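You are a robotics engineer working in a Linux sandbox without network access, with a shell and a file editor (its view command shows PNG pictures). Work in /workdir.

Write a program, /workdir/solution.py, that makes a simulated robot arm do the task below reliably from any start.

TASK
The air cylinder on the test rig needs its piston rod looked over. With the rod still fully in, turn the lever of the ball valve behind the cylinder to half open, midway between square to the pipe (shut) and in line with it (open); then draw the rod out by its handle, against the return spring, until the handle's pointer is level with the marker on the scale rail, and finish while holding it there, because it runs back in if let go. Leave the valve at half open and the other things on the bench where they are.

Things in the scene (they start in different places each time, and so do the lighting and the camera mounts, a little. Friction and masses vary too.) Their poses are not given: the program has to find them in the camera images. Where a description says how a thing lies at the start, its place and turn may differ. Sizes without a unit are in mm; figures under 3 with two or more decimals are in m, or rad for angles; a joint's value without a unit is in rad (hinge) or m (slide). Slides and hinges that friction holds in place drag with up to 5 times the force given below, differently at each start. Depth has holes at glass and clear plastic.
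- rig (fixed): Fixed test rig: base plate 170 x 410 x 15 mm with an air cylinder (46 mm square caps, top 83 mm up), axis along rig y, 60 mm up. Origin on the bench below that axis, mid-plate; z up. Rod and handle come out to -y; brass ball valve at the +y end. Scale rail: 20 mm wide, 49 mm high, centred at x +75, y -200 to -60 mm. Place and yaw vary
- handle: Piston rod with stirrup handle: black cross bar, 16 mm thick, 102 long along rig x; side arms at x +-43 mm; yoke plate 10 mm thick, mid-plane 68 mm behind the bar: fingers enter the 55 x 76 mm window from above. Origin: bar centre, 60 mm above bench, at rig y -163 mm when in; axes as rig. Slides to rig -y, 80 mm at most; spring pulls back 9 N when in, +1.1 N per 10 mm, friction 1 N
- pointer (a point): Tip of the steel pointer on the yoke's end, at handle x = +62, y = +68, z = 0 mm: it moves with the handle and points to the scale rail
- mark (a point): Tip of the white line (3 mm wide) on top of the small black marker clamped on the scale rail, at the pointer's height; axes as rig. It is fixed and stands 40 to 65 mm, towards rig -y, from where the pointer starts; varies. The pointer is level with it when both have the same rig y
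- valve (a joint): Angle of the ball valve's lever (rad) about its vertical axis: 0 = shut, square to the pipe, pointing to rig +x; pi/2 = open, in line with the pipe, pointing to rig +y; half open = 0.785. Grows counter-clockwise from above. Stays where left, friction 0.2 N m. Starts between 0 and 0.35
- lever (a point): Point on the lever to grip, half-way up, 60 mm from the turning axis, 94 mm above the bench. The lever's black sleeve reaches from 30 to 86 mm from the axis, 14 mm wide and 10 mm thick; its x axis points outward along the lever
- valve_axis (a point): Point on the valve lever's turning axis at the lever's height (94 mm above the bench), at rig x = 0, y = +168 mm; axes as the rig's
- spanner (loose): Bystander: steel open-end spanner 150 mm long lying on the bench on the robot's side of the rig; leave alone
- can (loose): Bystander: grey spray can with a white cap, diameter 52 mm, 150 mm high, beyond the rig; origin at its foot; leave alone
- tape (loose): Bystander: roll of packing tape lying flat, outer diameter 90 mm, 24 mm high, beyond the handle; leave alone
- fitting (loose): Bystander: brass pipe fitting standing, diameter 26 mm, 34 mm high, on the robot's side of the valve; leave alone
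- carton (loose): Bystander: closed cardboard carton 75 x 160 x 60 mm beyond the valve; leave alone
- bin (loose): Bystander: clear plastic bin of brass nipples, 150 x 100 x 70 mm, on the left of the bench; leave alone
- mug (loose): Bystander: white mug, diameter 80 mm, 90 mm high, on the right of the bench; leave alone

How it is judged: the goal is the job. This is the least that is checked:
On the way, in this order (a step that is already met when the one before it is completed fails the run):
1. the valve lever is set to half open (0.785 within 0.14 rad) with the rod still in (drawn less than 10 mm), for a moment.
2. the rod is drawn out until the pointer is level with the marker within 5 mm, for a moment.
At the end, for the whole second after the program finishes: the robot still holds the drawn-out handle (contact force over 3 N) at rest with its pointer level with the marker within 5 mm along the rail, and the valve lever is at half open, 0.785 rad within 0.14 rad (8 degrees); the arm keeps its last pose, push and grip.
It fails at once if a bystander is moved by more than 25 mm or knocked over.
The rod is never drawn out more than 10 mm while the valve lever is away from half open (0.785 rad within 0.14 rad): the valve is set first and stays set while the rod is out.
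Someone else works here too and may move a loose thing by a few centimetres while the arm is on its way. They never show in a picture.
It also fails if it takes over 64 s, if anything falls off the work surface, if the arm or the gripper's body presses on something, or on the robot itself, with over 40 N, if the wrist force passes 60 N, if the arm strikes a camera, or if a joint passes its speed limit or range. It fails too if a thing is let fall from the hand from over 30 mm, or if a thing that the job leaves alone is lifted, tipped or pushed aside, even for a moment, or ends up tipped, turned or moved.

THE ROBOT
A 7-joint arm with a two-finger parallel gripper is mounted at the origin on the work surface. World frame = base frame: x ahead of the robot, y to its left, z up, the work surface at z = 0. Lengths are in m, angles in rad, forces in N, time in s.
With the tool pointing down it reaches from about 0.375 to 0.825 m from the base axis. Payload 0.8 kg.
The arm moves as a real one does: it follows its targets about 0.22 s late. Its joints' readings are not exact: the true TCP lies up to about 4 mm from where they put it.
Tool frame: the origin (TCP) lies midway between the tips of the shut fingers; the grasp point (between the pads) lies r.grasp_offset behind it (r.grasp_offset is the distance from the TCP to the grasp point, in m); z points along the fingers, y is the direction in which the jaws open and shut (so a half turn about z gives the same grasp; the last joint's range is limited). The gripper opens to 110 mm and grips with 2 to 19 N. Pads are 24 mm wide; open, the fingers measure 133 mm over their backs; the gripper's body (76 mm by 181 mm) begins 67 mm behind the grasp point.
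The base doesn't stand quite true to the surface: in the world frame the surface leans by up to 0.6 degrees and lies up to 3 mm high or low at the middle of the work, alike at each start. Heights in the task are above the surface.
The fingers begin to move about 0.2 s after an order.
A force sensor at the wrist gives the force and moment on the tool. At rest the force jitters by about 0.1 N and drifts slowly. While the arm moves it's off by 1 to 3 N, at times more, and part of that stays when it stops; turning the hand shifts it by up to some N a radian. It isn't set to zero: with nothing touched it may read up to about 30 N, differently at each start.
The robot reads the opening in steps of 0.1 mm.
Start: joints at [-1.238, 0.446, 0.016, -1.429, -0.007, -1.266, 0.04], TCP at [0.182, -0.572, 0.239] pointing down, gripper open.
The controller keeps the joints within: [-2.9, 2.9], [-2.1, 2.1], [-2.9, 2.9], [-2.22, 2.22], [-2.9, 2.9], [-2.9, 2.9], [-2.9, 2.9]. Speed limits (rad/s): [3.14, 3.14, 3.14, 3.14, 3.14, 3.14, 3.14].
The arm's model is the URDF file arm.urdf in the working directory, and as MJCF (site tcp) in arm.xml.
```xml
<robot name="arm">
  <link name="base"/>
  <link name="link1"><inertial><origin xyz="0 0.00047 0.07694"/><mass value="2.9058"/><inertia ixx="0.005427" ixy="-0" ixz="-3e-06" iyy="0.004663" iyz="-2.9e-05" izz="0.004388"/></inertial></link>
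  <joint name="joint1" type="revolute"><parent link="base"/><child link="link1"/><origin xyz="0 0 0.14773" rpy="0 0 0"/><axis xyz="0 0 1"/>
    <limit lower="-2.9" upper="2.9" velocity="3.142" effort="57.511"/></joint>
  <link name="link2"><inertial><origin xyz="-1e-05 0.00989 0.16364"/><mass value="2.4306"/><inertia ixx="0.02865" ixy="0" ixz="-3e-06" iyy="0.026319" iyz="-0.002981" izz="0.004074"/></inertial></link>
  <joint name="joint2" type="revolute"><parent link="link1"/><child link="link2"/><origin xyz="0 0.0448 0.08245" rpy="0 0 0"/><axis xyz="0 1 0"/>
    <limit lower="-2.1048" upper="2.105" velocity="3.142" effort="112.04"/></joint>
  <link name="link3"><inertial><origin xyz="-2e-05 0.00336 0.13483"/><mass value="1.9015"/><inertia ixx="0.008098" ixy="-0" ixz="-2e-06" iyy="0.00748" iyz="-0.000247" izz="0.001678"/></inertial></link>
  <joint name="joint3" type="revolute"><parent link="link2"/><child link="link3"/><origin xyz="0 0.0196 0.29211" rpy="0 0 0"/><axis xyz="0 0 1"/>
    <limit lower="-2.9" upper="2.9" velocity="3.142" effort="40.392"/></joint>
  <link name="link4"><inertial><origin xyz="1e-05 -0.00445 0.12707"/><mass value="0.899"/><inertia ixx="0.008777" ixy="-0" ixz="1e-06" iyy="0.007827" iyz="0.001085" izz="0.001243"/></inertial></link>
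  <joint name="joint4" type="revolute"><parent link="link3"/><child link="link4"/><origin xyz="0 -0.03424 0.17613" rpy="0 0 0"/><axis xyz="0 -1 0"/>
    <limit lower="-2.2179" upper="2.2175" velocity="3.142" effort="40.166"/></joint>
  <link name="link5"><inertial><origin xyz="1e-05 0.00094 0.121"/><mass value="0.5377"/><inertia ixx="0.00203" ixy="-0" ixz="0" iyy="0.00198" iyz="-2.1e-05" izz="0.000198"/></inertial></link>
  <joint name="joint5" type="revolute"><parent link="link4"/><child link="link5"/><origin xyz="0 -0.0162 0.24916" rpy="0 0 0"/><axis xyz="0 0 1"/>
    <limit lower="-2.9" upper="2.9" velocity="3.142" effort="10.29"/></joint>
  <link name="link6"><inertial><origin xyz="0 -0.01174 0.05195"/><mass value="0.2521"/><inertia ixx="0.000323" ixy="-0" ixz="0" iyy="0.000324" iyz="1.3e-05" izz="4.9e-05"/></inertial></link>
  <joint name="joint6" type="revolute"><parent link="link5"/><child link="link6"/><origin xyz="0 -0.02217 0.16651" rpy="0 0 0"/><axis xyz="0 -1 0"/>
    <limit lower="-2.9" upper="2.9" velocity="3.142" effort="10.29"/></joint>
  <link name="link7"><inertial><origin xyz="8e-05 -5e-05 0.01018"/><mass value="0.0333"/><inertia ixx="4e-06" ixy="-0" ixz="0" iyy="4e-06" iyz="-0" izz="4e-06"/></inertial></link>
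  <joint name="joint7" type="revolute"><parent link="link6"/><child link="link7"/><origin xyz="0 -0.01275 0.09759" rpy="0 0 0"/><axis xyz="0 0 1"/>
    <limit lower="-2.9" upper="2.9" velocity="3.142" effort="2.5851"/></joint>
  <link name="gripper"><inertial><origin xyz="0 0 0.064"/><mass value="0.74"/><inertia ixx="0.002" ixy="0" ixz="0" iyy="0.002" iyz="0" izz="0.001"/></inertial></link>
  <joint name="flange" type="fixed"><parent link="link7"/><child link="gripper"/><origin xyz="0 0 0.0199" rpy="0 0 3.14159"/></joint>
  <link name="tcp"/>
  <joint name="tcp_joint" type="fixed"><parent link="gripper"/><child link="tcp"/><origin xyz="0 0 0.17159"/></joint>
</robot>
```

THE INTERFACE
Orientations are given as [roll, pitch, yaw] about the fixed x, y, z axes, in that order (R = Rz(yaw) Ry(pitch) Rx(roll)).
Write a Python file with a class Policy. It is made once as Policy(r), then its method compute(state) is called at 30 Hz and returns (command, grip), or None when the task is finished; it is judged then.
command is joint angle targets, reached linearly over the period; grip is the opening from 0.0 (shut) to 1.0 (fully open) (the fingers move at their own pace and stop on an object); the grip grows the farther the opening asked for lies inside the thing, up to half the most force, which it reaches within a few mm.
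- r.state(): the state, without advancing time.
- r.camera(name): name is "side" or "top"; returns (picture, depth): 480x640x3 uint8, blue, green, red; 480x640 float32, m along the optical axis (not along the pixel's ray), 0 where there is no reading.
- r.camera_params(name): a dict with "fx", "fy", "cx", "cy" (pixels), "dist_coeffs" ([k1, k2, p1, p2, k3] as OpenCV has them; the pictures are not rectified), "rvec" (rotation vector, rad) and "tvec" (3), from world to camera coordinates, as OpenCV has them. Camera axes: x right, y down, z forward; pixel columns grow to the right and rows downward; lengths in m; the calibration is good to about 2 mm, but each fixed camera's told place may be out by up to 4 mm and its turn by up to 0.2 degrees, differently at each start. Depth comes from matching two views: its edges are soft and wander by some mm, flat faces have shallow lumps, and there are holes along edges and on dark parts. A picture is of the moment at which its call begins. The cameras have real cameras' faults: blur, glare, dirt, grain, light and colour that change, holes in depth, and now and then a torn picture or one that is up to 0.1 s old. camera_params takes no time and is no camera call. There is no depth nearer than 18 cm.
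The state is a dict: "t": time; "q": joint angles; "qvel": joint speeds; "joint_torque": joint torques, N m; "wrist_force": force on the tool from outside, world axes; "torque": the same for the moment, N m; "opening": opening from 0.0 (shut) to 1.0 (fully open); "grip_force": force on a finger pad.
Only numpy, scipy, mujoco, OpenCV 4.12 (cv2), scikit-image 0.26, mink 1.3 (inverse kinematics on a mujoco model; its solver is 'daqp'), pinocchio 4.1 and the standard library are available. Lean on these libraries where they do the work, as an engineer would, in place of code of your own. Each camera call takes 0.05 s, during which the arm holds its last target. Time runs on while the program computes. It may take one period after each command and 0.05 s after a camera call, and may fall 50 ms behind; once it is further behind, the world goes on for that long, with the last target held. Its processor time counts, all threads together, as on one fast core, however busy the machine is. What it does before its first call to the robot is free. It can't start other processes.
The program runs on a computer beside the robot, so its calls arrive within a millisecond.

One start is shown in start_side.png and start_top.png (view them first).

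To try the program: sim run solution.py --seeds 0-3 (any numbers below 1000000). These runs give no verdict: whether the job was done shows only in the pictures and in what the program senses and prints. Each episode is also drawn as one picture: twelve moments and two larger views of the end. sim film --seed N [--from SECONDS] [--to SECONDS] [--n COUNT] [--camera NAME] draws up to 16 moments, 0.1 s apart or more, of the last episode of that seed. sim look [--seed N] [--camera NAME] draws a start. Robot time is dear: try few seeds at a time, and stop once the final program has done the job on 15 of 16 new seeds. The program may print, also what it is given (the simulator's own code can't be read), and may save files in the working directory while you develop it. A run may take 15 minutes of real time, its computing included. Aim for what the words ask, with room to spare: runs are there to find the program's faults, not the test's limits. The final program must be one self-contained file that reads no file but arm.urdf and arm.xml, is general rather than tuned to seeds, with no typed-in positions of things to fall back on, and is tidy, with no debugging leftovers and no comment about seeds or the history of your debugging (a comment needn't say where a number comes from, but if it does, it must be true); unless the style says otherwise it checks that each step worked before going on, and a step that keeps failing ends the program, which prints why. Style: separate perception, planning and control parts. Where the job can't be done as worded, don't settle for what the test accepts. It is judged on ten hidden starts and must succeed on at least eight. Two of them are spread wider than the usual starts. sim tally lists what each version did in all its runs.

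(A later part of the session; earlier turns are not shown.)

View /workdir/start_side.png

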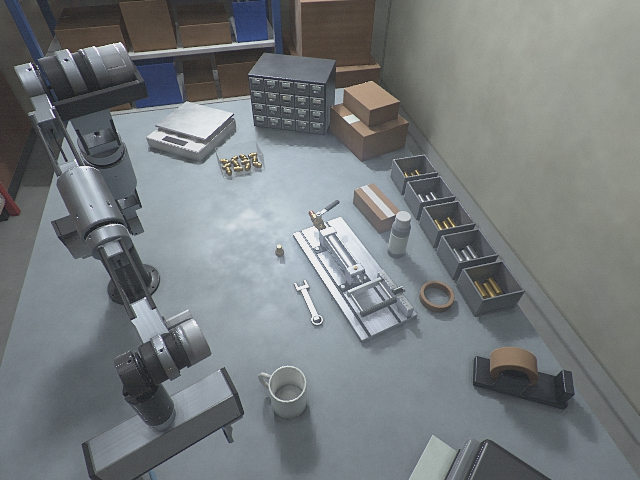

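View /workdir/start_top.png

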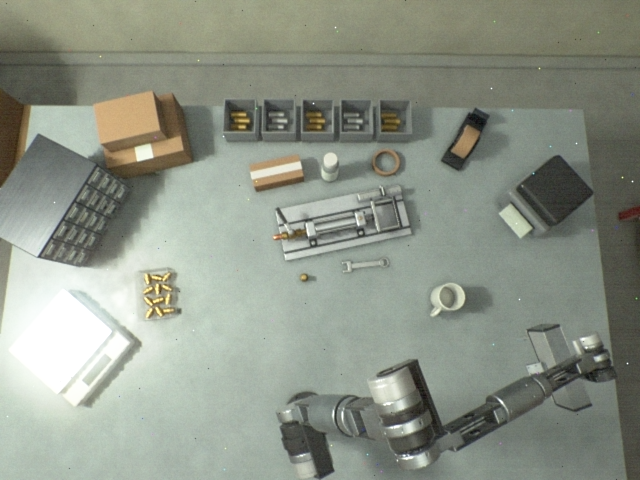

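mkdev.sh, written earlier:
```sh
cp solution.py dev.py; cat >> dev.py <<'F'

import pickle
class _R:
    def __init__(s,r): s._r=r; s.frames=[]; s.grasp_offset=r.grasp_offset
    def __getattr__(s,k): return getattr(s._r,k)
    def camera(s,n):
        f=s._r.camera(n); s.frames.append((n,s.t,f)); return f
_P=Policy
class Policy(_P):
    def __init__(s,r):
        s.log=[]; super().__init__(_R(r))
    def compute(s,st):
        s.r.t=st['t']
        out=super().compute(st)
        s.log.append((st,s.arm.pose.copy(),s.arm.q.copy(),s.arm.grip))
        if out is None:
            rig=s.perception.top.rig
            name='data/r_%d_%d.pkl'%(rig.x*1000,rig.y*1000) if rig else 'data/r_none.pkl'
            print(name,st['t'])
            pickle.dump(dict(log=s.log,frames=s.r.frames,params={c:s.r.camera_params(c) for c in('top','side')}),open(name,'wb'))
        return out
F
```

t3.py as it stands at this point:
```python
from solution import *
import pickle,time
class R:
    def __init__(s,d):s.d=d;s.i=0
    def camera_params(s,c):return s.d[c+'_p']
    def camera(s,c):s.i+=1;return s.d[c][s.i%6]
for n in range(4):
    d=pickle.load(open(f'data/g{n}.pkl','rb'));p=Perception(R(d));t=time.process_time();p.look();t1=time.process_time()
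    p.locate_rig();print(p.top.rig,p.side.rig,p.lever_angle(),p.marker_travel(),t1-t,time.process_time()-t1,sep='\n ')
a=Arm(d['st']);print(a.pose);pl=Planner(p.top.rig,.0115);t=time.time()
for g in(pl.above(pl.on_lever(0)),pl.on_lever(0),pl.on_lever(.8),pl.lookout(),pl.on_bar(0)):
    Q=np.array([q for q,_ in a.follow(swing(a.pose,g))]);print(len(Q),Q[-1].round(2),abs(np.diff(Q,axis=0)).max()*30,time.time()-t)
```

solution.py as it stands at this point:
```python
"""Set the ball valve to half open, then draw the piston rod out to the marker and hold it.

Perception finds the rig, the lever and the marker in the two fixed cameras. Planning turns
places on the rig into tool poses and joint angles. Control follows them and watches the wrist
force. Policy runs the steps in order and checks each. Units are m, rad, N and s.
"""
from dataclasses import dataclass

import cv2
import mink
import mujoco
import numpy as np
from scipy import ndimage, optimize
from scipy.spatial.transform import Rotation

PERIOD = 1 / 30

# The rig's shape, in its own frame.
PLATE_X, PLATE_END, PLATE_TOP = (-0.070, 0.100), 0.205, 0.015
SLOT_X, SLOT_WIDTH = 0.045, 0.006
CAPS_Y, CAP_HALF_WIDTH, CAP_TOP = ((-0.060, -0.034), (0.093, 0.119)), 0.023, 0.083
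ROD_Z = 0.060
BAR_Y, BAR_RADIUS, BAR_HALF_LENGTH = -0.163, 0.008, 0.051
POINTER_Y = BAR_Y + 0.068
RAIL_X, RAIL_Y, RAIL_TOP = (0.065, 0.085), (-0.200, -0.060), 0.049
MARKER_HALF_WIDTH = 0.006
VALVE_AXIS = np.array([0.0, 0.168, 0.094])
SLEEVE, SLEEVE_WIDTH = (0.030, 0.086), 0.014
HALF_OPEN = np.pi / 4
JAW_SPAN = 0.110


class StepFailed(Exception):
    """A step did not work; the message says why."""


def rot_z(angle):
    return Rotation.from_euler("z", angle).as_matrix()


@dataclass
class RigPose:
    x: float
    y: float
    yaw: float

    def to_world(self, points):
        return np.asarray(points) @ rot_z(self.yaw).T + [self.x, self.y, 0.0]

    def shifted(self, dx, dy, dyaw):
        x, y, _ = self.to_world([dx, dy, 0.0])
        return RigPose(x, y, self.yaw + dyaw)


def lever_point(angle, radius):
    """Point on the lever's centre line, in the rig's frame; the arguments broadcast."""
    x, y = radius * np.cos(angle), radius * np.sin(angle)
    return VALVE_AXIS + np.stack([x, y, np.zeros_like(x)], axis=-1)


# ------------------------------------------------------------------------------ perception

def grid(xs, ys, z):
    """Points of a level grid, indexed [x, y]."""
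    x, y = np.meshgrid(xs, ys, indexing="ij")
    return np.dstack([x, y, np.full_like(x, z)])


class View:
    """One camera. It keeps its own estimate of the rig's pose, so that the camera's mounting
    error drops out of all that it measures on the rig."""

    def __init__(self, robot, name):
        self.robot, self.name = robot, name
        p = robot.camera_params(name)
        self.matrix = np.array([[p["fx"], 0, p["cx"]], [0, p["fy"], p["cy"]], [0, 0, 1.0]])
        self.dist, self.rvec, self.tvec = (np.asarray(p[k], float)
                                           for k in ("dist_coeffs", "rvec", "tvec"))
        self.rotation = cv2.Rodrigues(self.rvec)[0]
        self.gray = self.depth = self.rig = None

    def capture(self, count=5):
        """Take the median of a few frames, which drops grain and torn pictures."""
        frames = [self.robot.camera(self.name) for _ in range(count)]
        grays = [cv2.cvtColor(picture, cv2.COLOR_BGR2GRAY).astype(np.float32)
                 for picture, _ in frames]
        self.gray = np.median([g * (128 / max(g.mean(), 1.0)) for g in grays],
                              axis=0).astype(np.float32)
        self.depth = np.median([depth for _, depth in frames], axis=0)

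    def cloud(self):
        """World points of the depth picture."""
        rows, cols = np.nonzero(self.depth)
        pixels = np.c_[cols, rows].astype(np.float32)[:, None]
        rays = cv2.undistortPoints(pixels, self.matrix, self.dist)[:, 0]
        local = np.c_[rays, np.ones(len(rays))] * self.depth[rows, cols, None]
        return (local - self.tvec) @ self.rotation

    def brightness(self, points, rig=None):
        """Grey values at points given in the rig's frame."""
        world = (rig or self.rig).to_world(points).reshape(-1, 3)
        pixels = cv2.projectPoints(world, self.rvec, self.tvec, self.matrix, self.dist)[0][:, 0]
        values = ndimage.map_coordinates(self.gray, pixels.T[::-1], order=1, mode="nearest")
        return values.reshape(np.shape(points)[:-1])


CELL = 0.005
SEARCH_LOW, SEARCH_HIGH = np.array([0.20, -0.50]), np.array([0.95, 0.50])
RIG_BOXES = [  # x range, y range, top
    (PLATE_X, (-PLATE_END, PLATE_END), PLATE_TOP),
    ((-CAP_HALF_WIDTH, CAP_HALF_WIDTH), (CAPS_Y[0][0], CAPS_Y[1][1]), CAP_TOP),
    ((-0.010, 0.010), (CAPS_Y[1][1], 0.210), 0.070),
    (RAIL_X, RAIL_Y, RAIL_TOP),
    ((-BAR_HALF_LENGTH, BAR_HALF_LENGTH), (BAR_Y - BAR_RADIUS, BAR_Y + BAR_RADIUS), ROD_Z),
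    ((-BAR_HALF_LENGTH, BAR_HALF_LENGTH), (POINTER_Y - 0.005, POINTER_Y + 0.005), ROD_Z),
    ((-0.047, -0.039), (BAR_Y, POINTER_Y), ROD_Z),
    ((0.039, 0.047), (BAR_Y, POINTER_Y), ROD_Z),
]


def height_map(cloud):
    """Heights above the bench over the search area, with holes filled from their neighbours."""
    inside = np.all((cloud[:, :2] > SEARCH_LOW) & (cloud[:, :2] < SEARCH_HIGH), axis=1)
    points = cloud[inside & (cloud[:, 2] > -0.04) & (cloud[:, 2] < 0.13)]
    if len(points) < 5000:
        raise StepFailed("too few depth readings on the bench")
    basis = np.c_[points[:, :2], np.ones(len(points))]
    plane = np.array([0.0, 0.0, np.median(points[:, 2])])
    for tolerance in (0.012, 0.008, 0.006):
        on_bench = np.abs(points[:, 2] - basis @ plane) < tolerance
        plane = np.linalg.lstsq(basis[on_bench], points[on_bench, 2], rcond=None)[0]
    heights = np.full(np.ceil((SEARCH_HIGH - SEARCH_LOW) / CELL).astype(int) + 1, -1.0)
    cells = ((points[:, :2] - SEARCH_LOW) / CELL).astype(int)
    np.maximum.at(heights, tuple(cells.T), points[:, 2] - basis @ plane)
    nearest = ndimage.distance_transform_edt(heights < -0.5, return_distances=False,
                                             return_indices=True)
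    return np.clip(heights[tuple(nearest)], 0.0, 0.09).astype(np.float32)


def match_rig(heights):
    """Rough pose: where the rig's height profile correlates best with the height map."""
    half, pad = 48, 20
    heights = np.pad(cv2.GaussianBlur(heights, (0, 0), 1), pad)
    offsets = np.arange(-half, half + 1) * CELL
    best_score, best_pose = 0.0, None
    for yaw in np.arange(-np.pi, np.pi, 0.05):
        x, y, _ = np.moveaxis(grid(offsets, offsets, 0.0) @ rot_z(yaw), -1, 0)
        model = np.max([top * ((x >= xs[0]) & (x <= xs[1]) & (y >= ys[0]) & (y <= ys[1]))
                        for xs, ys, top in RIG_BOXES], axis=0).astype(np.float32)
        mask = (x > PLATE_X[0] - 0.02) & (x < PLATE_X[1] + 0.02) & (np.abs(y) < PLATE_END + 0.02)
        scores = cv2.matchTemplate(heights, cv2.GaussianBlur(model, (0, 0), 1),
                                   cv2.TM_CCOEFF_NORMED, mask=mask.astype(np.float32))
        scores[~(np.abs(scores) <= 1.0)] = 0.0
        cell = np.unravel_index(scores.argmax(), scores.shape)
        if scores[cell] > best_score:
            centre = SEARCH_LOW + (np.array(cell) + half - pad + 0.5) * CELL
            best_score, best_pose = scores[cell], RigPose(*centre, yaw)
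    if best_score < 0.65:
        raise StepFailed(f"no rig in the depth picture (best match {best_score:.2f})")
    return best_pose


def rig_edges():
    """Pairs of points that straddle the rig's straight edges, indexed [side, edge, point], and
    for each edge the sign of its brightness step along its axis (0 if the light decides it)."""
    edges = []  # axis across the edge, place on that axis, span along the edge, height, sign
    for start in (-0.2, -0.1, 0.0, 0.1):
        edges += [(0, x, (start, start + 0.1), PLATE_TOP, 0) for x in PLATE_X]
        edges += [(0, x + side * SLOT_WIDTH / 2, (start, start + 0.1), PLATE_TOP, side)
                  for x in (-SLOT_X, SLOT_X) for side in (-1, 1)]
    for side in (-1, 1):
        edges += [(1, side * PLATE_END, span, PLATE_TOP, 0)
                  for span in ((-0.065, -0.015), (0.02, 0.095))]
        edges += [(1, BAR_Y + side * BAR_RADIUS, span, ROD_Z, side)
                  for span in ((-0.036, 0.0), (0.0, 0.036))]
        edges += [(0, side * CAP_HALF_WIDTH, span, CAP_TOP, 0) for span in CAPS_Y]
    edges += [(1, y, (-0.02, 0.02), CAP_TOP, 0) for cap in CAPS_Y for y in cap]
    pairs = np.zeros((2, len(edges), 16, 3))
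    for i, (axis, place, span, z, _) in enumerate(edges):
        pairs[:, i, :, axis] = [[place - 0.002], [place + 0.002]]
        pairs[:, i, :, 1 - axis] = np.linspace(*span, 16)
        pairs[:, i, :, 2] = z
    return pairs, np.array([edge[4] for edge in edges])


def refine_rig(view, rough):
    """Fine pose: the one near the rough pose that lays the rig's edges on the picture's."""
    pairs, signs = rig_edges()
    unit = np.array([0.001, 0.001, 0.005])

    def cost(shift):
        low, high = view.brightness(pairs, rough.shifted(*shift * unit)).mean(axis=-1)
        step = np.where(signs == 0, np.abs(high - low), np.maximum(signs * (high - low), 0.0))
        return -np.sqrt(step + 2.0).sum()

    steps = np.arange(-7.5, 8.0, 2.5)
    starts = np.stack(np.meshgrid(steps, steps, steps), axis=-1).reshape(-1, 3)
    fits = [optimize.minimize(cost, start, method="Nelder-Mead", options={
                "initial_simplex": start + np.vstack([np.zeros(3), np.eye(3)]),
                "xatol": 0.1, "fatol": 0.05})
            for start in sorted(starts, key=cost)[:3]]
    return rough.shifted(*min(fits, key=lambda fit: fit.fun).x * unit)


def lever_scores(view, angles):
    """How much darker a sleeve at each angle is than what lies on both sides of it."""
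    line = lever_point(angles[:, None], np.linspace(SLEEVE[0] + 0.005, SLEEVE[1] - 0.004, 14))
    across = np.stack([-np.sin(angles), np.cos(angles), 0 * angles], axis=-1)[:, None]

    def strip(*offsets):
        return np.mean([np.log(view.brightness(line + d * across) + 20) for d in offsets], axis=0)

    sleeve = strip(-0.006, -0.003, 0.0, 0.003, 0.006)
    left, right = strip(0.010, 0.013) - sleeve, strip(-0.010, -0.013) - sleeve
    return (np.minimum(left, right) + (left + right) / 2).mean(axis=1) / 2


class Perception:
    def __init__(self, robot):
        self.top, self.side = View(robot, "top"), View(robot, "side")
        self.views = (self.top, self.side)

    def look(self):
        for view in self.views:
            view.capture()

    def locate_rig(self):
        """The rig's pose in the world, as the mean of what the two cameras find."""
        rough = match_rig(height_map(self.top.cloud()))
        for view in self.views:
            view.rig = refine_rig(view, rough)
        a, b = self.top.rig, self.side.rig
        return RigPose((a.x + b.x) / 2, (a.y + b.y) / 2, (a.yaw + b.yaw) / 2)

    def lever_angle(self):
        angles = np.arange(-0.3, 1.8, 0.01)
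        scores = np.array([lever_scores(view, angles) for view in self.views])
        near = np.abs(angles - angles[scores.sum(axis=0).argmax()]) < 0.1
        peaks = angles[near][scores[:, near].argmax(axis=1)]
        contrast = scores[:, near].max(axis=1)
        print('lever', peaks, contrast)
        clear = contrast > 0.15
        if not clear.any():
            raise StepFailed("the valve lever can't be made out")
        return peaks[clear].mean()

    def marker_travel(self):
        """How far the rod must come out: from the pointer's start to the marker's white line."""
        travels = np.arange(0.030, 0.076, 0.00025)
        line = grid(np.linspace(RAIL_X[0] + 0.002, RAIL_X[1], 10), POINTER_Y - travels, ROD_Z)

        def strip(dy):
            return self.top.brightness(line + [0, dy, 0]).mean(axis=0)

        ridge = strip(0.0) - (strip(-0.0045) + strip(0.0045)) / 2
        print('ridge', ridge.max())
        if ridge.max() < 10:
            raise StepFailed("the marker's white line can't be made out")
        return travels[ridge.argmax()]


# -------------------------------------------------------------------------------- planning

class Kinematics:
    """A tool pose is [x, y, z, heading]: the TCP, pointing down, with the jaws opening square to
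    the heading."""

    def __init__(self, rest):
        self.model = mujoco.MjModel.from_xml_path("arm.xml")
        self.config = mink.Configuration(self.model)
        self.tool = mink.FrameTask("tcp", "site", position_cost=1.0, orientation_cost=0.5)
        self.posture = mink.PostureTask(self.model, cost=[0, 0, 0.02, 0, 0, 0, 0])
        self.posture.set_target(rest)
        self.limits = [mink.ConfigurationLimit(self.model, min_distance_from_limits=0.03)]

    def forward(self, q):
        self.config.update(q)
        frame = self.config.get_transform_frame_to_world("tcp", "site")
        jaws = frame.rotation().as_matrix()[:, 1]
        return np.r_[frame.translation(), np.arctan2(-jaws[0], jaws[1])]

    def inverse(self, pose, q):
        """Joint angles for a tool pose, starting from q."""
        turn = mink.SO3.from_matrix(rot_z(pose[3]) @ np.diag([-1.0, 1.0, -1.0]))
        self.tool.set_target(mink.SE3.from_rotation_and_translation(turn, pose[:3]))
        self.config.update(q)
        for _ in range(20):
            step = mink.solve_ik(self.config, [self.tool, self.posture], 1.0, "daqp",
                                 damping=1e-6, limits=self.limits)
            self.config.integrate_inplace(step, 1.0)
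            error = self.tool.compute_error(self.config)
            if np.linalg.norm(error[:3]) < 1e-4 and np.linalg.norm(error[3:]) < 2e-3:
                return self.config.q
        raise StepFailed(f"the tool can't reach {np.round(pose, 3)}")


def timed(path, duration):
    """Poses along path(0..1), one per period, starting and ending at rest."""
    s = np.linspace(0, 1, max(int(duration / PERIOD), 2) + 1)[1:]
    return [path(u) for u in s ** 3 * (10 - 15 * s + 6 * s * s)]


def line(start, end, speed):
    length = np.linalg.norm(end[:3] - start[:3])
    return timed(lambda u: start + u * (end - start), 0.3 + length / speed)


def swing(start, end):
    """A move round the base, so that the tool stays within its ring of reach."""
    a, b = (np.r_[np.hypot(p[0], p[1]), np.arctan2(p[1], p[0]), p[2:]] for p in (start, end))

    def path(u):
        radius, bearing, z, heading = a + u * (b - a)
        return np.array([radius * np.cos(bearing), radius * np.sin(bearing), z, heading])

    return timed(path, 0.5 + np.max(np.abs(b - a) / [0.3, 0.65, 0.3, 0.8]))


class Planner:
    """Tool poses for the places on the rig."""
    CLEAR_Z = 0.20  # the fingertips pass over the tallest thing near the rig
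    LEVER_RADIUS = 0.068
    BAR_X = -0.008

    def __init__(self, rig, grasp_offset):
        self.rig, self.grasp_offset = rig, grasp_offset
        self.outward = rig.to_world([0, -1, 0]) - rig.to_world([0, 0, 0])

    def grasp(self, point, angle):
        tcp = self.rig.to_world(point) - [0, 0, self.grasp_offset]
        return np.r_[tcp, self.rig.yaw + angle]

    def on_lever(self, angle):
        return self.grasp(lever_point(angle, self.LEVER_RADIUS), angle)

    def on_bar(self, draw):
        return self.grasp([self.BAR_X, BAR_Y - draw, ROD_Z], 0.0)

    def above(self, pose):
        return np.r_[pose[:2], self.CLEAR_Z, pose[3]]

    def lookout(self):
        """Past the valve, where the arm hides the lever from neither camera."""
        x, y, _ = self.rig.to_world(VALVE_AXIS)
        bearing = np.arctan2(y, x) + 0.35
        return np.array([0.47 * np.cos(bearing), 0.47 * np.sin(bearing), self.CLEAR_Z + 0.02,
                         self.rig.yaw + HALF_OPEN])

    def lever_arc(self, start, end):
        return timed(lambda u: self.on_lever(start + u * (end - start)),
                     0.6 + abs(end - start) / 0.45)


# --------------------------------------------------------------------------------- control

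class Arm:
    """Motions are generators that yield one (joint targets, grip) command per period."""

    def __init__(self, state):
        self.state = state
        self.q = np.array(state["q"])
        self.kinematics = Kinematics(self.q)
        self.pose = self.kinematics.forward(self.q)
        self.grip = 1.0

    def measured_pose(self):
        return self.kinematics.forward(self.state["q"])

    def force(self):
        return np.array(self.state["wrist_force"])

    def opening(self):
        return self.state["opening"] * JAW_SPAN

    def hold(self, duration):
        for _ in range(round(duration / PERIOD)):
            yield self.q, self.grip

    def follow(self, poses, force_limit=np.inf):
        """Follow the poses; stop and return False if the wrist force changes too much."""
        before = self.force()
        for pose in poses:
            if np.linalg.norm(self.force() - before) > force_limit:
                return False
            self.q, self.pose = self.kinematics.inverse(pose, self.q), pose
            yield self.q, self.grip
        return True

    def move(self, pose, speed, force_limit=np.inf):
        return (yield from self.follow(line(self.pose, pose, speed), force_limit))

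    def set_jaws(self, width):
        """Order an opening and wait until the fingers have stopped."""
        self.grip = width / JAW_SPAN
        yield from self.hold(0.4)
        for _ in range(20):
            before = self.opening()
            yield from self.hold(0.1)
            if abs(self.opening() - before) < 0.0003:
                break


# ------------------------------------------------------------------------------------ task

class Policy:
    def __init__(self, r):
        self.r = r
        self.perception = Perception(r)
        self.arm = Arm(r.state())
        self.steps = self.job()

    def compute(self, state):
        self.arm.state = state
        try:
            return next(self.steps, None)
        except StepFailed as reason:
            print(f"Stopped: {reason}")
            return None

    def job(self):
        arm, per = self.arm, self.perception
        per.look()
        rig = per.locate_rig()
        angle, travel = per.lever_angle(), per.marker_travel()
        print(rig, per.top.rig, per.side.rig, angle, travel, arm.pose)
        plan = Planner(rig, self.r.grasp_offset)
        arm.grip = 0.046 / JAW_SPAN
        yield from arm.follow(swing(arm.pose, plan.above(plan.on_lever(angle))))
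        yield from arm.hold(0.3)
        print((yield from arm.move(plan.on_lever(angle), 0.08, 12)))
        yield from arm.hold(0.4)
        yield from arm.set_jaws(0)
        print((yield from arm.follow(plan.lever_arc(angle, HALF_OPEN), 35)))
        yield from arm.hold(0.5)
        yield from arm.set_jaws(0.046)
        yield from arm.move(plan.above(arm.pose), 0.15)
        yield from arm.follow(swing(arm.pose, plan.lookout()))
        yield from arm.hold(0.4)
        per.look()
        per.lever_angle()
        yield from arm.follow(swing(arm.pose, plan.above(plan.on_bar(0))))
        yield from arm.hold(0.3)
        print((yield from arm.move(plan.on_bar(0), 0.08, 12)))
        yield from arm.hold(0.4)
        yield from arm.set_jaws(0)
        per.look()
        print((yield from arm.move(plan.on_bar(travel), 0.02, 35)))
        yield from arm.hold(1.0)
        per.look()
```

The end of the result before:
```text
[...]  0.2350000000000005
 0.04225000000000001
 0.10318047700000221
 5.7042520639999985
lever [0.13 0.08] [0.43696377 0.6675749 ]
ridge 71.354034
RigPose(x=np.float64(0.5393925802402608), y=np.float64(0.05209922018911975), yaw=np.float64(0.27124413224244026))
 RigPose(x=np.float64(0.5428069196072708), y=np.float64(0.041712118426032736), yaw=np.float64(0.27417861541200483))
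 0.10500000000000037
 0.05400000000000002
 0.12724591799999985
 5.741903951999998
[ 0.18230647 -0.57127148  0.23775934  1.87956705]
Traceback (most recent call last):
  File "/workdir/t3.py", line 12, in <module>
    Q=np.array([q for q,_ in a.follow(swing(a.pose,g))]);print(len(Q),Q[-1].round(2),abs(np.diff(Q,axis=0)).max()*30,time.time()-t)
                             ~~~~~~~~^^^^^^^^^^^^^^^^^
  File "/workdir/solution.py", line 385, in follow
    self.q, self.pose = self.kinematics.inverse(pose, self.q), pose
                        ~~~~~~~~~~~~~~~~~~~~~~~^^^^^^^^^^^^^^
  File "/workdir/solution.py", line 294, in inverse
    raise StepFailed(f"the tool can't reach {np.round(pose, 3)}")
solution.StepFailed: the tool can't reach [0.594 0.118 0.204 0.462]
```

```bash
cd /workdir; python3 - <<'E'
s=open('solution.py').read()
def rep(a,b):
    global s
    assert s.count(a)==1,a
    s=s.replace(a,b)
rep("from scipy.spatial.transform import Rotation\n","")
rep('''    return Rotation.from_euler("z", angle).as_matrix()''','''    c, s = np.cos(angle), np.sin(angle)
    return np.array([[c, -s, 0.0], [s, c, 0.0], [0.0, 0.0, 1.0]])''')
rep('''    yaw: float

    def to_world(self, points):
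        return np.asarray(points) @ rot_z(self.yaw).T + [self.x, self.y, 0.0]
''','''    yaw: float
    slope: np.ndarray  # of the bench: dz/dx and dz/dy

    def to_world(self, points):
        lean = cv2.Rodrigues(np.array([self.slope[1], -self.slope[0], 0.0]))[0]
        return np.asarray(points) @ (lean @ rot_z(self.yaw)).T + [self.x, self.y, 0.0]
''')
rep("return RigPose(x, y, self.yaw + dyaw)","return RigPose(x, y, self.yaw + dyaw, self.slope)")
rep('''def height_map(cloud):
    """Heights above the bench over the search area, with holes filled from their neighbours."""
''','''def survey_bench(cloud):
    """The bench's slope, and a map of heights above it with holes filled from their rims."""
''')
rep("    return np.clip(heights[tuple(nearest)]","    return plane[:2], np.clip(heights[tuple(nearest)]")
rep('''"""Rough pose: where''','''"""Rough (x, y, yaw): where''')
rep("RigPose(*centre, yaw)","(*centre, yaw)")
rep('''        rough = match_rig(height_map(self.top.cloud()))
        for view in self.views:
            view.rig = refine_rig(view, rough)
        a, b = self.top.rig, self.side.rig
        return RigPose((a.x + b.x) / 2, (a.y + b.y) / 2, (a.yaw + b.yaw) / 2)
''','''        slopes, heights = zip(*(survey_bench(view.cloud()) for view in self.views))
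        rough = match_rig(np.mean(heights, axis=0))
        for view, slope in zip(self.views, slopes):
            view.rig = refine_rig(view, RigPose(*rough, slope))
        a, b = self.top.rig, self.side.rig
        return RigPose((a.x + b.x) / 2, (a.y + b.y) / 2, (a.yaw + b.yaw) / 2,
                       (a.slope + b.slope) / 2)
''')
rep('''        world = (rig or self.rig).to_world(points).reshape(-1, 3)
        pixels = cv2.projectPoints(world, self.rvec, self.tvec, self.matrix, self.dist)[0][:, 0]
''','''        world = (rig or self.rig).to_world(np.reshape(points, (-1, 3)))
        pixels = cv2.projectPoints(world, self.rvec, self.tvec, self.matrix, self.dist)[0][:, 0]
''')
rep("np.zeros((2, len(edges), 16, 3))","np.zeros((2, len(edges), 10, 3))")
rep("np.linspace(*span, 16)","np.linspace(*span, 10)")
rep("np.arctan2(-jaws[0], jaws[1])","np.arctan2(jaws[0], -jaws[1])")
rep("np.diag([-1.0, 1.0, -1.0])","np.diag([1.0, -1.0, -1.0])")
rep("np.arange(-np.pi, np.pi, 0.05)","np.arange(-np.pi / 2, np.pi / 2, 0.04)")
open('solution.py','w').write(s)
E
sed -i 's/^from solution import \*/from solution import *\ncv2.setNumThreads(1)/' t3.py; OMP_NUM_THREADS=1 python3 -m cProfile -s tottime t3.py | head -60
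```

```text
lever [0.05 0.02] [0.5225421  0.64656013]
ridge 82.918945
RigPose(x=np.float64(0.4583029543678217), y=np.float64(0.02481109917675922), yaw=np.float64(0.046697560231712974), slope=array([-0.00483563, -0.00960407]))
 RigPose(x=np.float64(0.4583372542674367), y=np.float64(0.02455847753029206), yaw=np.float64(0.04953065191394643), slope=array([-0.00507335, -0.01040142]))
 0.03500000000000031
 0.05550000000000002
 1.342250087
 4.172932978
lever [ 0.01 -0.02] [0.5879859  0.53322446]
ridge 80.5513
RigPose(x=np.float64(0.528639879176807), y=np.float64(-0.0003797805380027358), yaw=np.float64(-0.24569536754354282), slope=array([-0.00047608, -0.00656414]))
 RigPose(x=np.float64(0.5265577989420599), y=np.float64(0.0027874717044674515), yaw=np.float64(-0.24633398283892738), slope=array([-0.00128714, -0.00645581]))
 -0.004999999999999727
 0.047500000000000014
 0.12641930100000032
 4.308672701999999
lever [0.27 0.25] [0.33731383 0.67509717]
ridge 75.29913
RigPose(x=np.float64(0.5142155197887265), y=np.float64(-0.009096035684128671), yaw=np.float64(-0.291782975858364), slope=array([-0.00458002, -0.00595292]))
 RigPose(x=np.float64(0.5095497149560897), y=np.float64(-0.01047175892303195), yaw=np.float64(-0.28840724686497377), slope=array([-0.00773261, -0.00507833]))
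 0.2600000000000005
 0.04200000000000001
 0.10598078999999849
 3.9212357640000004
lever [0.12 0.03] [0.43596858 0.6007705 ]
ridge 71.44916
RigPose(x=np.float64(0.5391126178865442), y=np.float64(0.05268525885593842), yaw=np.float64(0.27130313399917994), slope=array([-0.00491101, -0.00272818]))
 RigPose(x=np.float64(0.5416994786284623), y=np.float64(0.04556127361142701), yaw=np.float64(0.2726298958258311), slope=array([-0.00595578, -0.00666061]))
 0.07500000000000034
 0.05475000000000002
 0.09545485199999959
 3.8995769849999995
[ 0.18230647 -0.57127148  0.23775934 -1.26202561]
91 [ 0.42  0.49  0.02 -1.46 -0.01 -1.19  0.16] 1.0234449827064647 0.03908896446228027
26 [ 0.42  0.61  0.02 -1.59 -0.01 -0.95  0.17] 0.5262628576782125 0.04964876174926758
45 [ 0.5   0.59  0.02 -1.62 -0.01 -0.93 -0.55] 0.8915265463231756 0.06778335571289062
28 [ 0.79  0.2   0.02 -1.82 -0.   -1.12 -0.25] 0.7762801356602933 0.08436226844787598
58 [-0.16  0.62  0.02 -1.67 -0.01 -0.85 -0.41] 0.9195538189350039 0.11032605171203613
         991238 function calls (972808 primitive calls) in 19.518 seconds

   Ordered by: internal time

   ncalls  tottime  percall  cumtime  percall filename:lineno(function)
      316   11.579    0.037   11.579    0.037 {matchTemplate}
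     3786    1.377    0.000    1.377    0.000 {projectPoints}
        8    0.846    0.106    1.239    0.155 solution.py:93(cloud)
     1571    0.557    0.000    0.557    0.000 {method 'copy' of 'numpy.ndarray' objects}
       24    0.345    0.014    0.345    0.014 {method 'partition' of 'numpy.ndarray' objects}
     7511    0.329    0.000    0.329    0.000 {Rodrigues}
        4    0.323    0.081    0.323    0.081 {built-in method _pickle.load}
        8    0.315    0.039    1.670    0.209 solution.py:84(capture)
        4    0.279    0.070   12.051    3.013 solution.py:142(match_rig)
     8624    0.215    0.000    0.215    0.000 {built-in method numpy.asanyarray}
     9290    0.210    0.000    0.210    0.000 {method 'reduce' of 'numpy.ufunc' objects}
        8    0.197    0.025    0.197    0.025 {undistortPoints}
     7503    0.175    0.000    0.598    0.000 solution.py:48(to_world)
       40    0.166    0.004    0.175    0.004 _index_tricks_impl.py:344(__getitem__)
     3786    0.164    0.000    0.164    0.000 {built-in method scipy.ndimage._nd_image.geometric_transform}
        8    0.143    0.018    0.268    0.034 solution.py:123(survey_bench)
     3702    0.128    0.000    2.566    0.001 solution.py:193(cost)
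```

```bash
cd /workdir; python3 - <<'E'
s=open('solution.py').read()
def rep(a,b):
    global s
    assert s.count(a)==1,a
    s=s.replace(a,b)
rep("np.arange(-np.pi / 2, np.pi / 2, 0.04)","np.arange(-np.pi / 2, np.pi / 2, 0.04)")
rep('''        scores = cv2.matchTemplate(heights, cv2.GaussianBlur(model, (0, 0), 1),
                                   cv2.TM_CCOEFF_NORMED, mask=mask.astype(np.float32))
        scores[~(np.abs(scores) <= 1.0)] = 0.0
''','''        scores = masked_correlation(heights, cv2.GaussianBlur(model, (0, 0), 1), mask)
''')
rep('''def match_rig(''','''def masked_correlation(image, model, mask):
    """Normalised correlation within a mask; faster than OpenCV's own, and safe on flat ground."""
    weights = mask.astype(np.float32)
    model = (model - model[mask].mean()) * weights
    product, total, squares = (cv2.matchTemplate(a, b, cv2.TM_CCORR) for a, b in
                               ((image, model), (image, weights), (image * image, weights)))
    spread = np.maximum(squares - total * total / weights.sum(), 0.0) + 1e-3
    return product / np.sqrt(spread * (model * model).sum())


def match_rig(''')
rep('''    def capture(self''','''    def slant(self, point, rig):
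        """How far a round bar along rig x seems widened when its outline is laid level."""
        sight = (-self.tvec @ self.rotation - rig.to_world(point)) @ rot_z(rig.yaw)
        return np.hypot(sight[1], sight[2]) / sight[2]

    def capture(self''')
rep("def rig_edges():","def rig_edges(bar_half_width):")
rep("BAR_Y + side * BAR_RADIUS, span","BAR_Y + side * bar_half_width, span")
rep("rig_edges()","rig_edges(BAR_RADIUS * view.slant([0, BAR_Y, ROD_Z], rough))")
open('solution.py','w').write(s)
E
cat > ov.py <<'E'
from solution import *
def overlay(v,angle=None,travel=None,draw=0,g=.0006):
    xs=np.arange(.12,-.09,-g);ys=np.arange(.27,-.25,-g)
    im=cv2.cvtColor(np.clip(v.brightness(grid(xs,ys,.06)),0,255).astype(np.uint8),cv2.COLOR_GRAY2BGR)
    c=(-v.tvec@v.rotation-v.rig.to_world([0,0,0]));M=(v.rig.to_world(np.eye(3))-v.rig.to_world([0,0,0]));c=M@c
    def dots(P,col):
        for p in np.reshape(P,(-1,3)):
            q=c+(p-c)*(.06-c[2])/(p[2]-c[2]);cv2.circle(im,(int(round((.27-q[1])/g)),int(round((.12-q[0])/g))),1,col,-1)
    pr,_=rig_edges(BAR_RADIUS*v.slant([0,BAR_Y,ROD_Z],v.rig));dots(pr.mean(0)[:,::3],(0,0,255))
    if angle is not None:dots(lever_point(angle,np.array([0,.03,.045,.06,.075,.086])),(0,255,0))
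    if travel is not None:dots(grid([.055,.062,.1],[POINTER_Y-travel],.06),(0,255,0))
    return im
E
cat > t3.py <<'E'
from ov import *
import pickle,time
class R:
    def __init__(s,d):s.d=d;s.i=0
    def camera_params(s,c):return s.d[c+'_p']
    def camera(s,c):s.i+=1;return s.d[c][s.i%6]
rows=[]
for n in range(4):
    d=pickle.load(open(f'data/g{n}.pkl','rb'));p=Perception(R(d));t=time.process_time();p.look();t1=time.process_time()
    p.locate_rig();a,tr=p.lever_angle(),p.marker_travel();print([np.round([v.rig.x,v.rig.y,v.rig.yaw],4) for v in p.views],a,tr,time.process_time()-t1)
    rows.append(np.hstack([overlay(v,a,tr) for v in p.views]))
cv2.imwrite('o.png',np.vstack(rows))
E
OMP_NUM_THREADS=1 python3 t3.py; sh mkdev.sh; sim run dev.py --seeds 0-1
```

View /workdir/o.png

```text
lever [0.05 0.02] [0.5225421  0.64570194]
ridge 82.918945
[array([0.4583, 0.0248, 0.0467]), array([0.4584, 0.0246, 0.0493])] 0.03500000000000031 0.05550000000000002 1.462535365
lever [ 0.01 -0.02] [0.58792907 0.53464   ]
ridge 80.56117
[array([ 5.286e-01, -4.000e-04, -2.457e-01]), array([ 0.5266,  0.0029, -0.2466])] -0.004999999999999727 0.047500000000000014 0.9604730899999989
lever [0.27 0.24] [0.33749464 0.6778306 ]
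ridge 75.23703
[array([ 0.5142, -0.009 , -0.2919]), array([ 0.5096, -0.0104, -0.2882])] 0.2550000000000005 0.04225000000000001 0.9088814670000005
lever [0.12 0.11] [0.43598947 0.6745021 ]
ridge 71.433556
[array([0.5391, 0.0527, 0.2712]), array([0.5428, 0.0408, 0.2714])] 0.11500000000000038 0.05475000000000002 0.9591022660000004
seed 0: stopped at 23.41 s: the program stopped with an error, or used up its computing time (23.41 s, 1.21 s of it while the program computed)
  peaks (forces smoothed over 0.04 s; joint_speed as a share of its limit): {'wrist_N': 16.12, 'joint_speed': 0.32}
  printed:
    Traceback (most recent call last):
      File "/workdir/dev.py", line 486, in compute
        pickle.dump(dict(log=s.log,frames=s.r.frames,params={c:s.r.camera_params(c) for c in('top','side')}),open(name,'wb'))
        ~~~~~~~~~~~^^^^^^^^^^^^^^^^^^^^^^^^^^^^^^^^^^^^^^^^^^^^^^^^^^^^^^^^^^^^^^^^^^^^^^^^^^^^^^^^^^^^^^^^^^^^^^^^^^^^^^^^^^
    OSError: [Errno 27] File too large
    lever [0.27 0.24] [0.33709794 0.6774397 ]
    ridge 75.04932
    RigPose(x=np.float64(0.5118763338600599), y=np.float64(-0.00971196307349642), yaw=np.float64(-0.29002859802203607), slope=array([-0.00593706, -0.00544313])) RigPose(x=np.float64(0.5141988278350876), y=np.float64(-0.009038313970869277), yaw=np.float64(-0.2918242058807413), slope=array([-0.00412131, -0.00588186])) RigPose(x=np.float64(0.5095538398850322), y=np.float64(-0.010385612176123563), yaw=np.float64(-0.2882329901633308), slope=array([-0.0077528 , -0.00500439])) 0.2550000000000005 0.04225000000000001 [ 0.18230639 -0.57127073  0.23776179 -1.26203004]
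    True
    True
    lever [0.61 0.59] [0.37944844 0.7297742 ]
    True
    True
    data/r_514_-9.pkl 22.9083
seed 1: stopped at 24.52 s: the program stopped with an error, or used up its computing time (24.52 s, 1.35 s of it while the program computed)
  peaks (forces smoothed over 0.04 s; joint_speed as a share of its limit): {'wrist_N': 20.63, 'joint_speed': 0.32}
  printed:
    Traceback (most recent call last):
      File "/workdir/dev.py", line 486, in compute
        pickle.dump(dict(log=s.log,frames=s.r.frames,params={c:s.r.camera_params(c) for c in('top','side')}),open(name,'wb'))
        ~~~~~~~~~~~^^^^^^^^^^^^^^^^^^^^^^^^^^^^^^^^^^^^^^^^^^^^^^^^^^^^^^^^^^^^^^^^^^^^^^^^^^^^^^^^^^^^^^^^^^^^^^^^^^^^^^^^^^
    OSError: [Errno 27] File too large
    lever [0.12 0.11] [0.43547988 0.6681738 ]
    ridge 71.34653
    RigPose(x=np.float64(0.540982552508753), y=np.float64(0.04673525680963667), yaw=np.float64(0.2713075199952001), slope=array([-0.00529682, -0.00457326])) RigPose(x=np.float64(0.5390960984685897), y=np.float64(0.052699547800452724), yaw=np.float64(0.27100008316861834), slope=array([-0.00492226, -0.00260367])) RigPose(x=np.float64(0.5428690065489163), y=np.float64(0.04077096581882062), yaw=np.float64(0.2716149568217819), slope=array([-0.00567138, -0.00654285])) 0.11500000000000038 0.05475000000000002 [ 0.18230647 -0.57127148  0.23775934 -1.26202561]
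    True
    True
    lever [0.76 0.76] [0.38578627 0.76818275]
    True
    True
    data/r_539_52.pkl 24.0167
seed 0 drawn, picture: /workdir/pics/film_6_0.png
seed 1 drawn, picture: /workdir/pics/film_6_1.png
2 run
```

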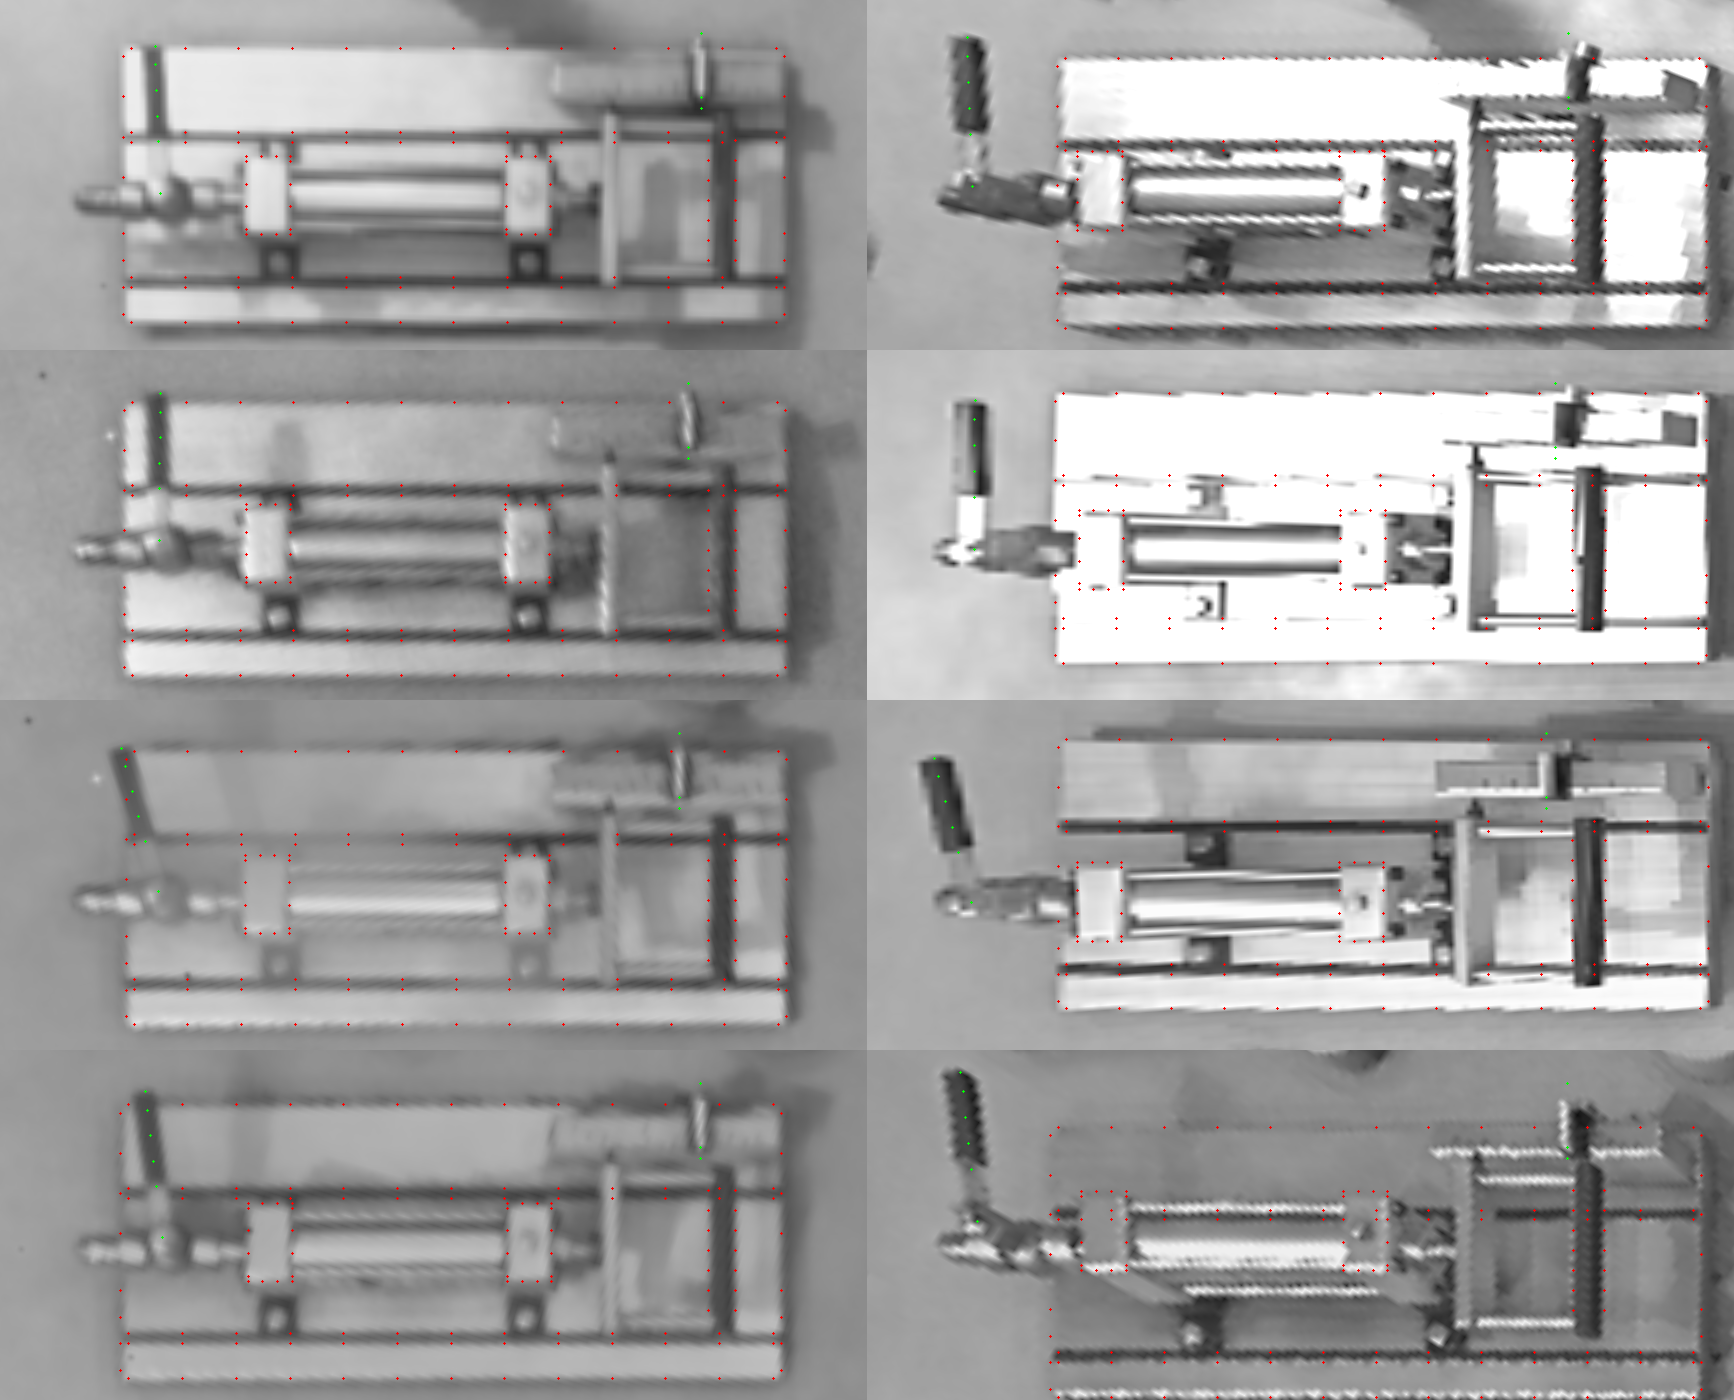

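View /workdir/pics/film_6_0.png

```bash
cd /workdir; ls -la data; rm data/r_*; python3 - <<'E'
s=open('mkdev.sh').read()
s=s.replace("s.frames.append((n,s.t,f))","s.frames.append((n,s.t,(f[0][80:400,180:500].copy(),f[1].astype(np.float16) if s.t<.01 else None)))")
open('mkdev.sh','w').write(s)
E
sh mkdev.sh; sim run dev.py --seeds 0
```

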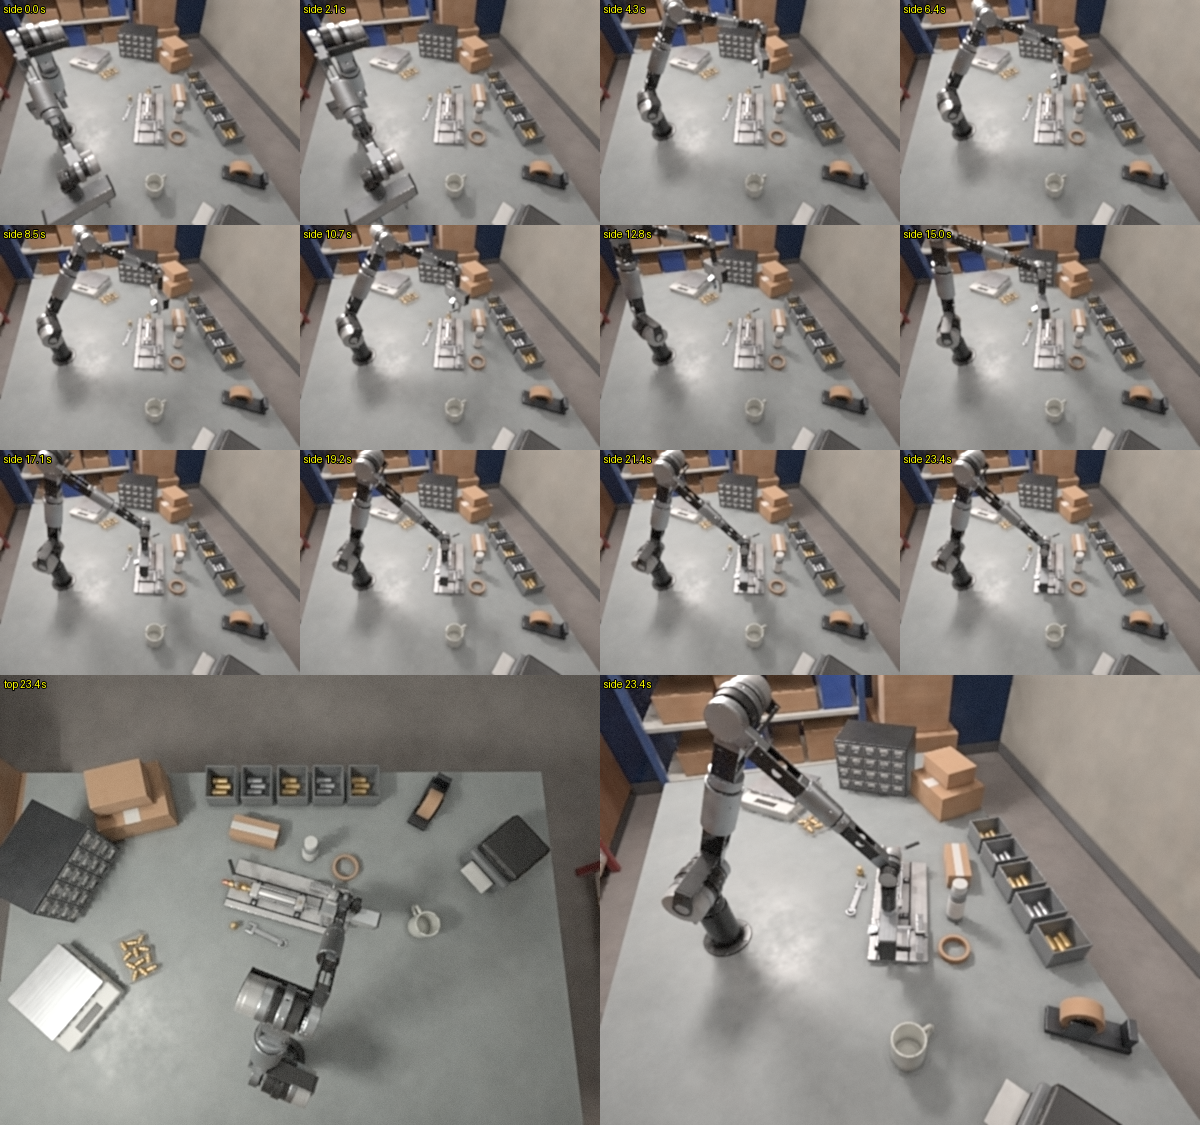

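```text
total 231896
drwxr-xr-x 2 agent agent     4096 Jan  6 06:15 .
drwxr-xr-x 4 agent agent     4096 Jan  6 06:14 ..
-rw-r--r-- 1 agent agent 25807172 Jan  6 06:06 g0.pkl
-rw-r--r-- 1 agent agent 25807172 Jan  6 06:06 g1.pkl
-rw-r--r-- 1 agent agent 25807172 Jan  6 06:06 g2.pkl
-rw-r--r-- 1 agent agent 25807172 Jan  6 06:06 g3.pkl
-rw-r--r-- 1 agent agent 67108864 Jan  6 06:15 r_514_-9.pkl
-rw-r--r-- 1 agent agent 67108864 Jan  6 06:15 r_539_52.pkl
seed 0: ran (24.19 s, 0.69 s of it while the program computed)
  peaks (forces smoothed over 0.04 s; joint_speed as a share of its limit): {'wrist_N': 16.09, 'joint_speed': 0.32}
  printed:
    lever [0.27 0.24] [0.3369214 0.675103 ]
    ridge 75.192635
    RigPose(x=np.float64(0.5118874747745674), y=np.float64(-0.009740078134308949), yaw=np.float64(-0.29012685832066243), slope=array([-0.00627869, -0.00554725])) RigPose(x=np.float64(0.5141893773871649), y=np.float64(-0.009082269695362574), yaw=np.float64(-0.2919038513668883), slope=array([-0.00468014, -0.00615434])) RigPose(x=np.float64(0.5095855721619701), y=np.float64(-0.010397886573255324), yaw=np.float64(-0.2883498652744365), slope=array([-0.00787725, -0.00494016])) 0.2550000000000005 0.04200000000000001 [ 0.18230639 -0.57127073  0.23776179 -1.26203004]
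    True
    True
    lever [0.61 0.59] [0.37862763 0.7283711 ]
    True
    True
    data/r_514_-9.pkl 22.3917
seed 0 drawn, picture: /workdir/pics/film_7_0.png
1 run
```

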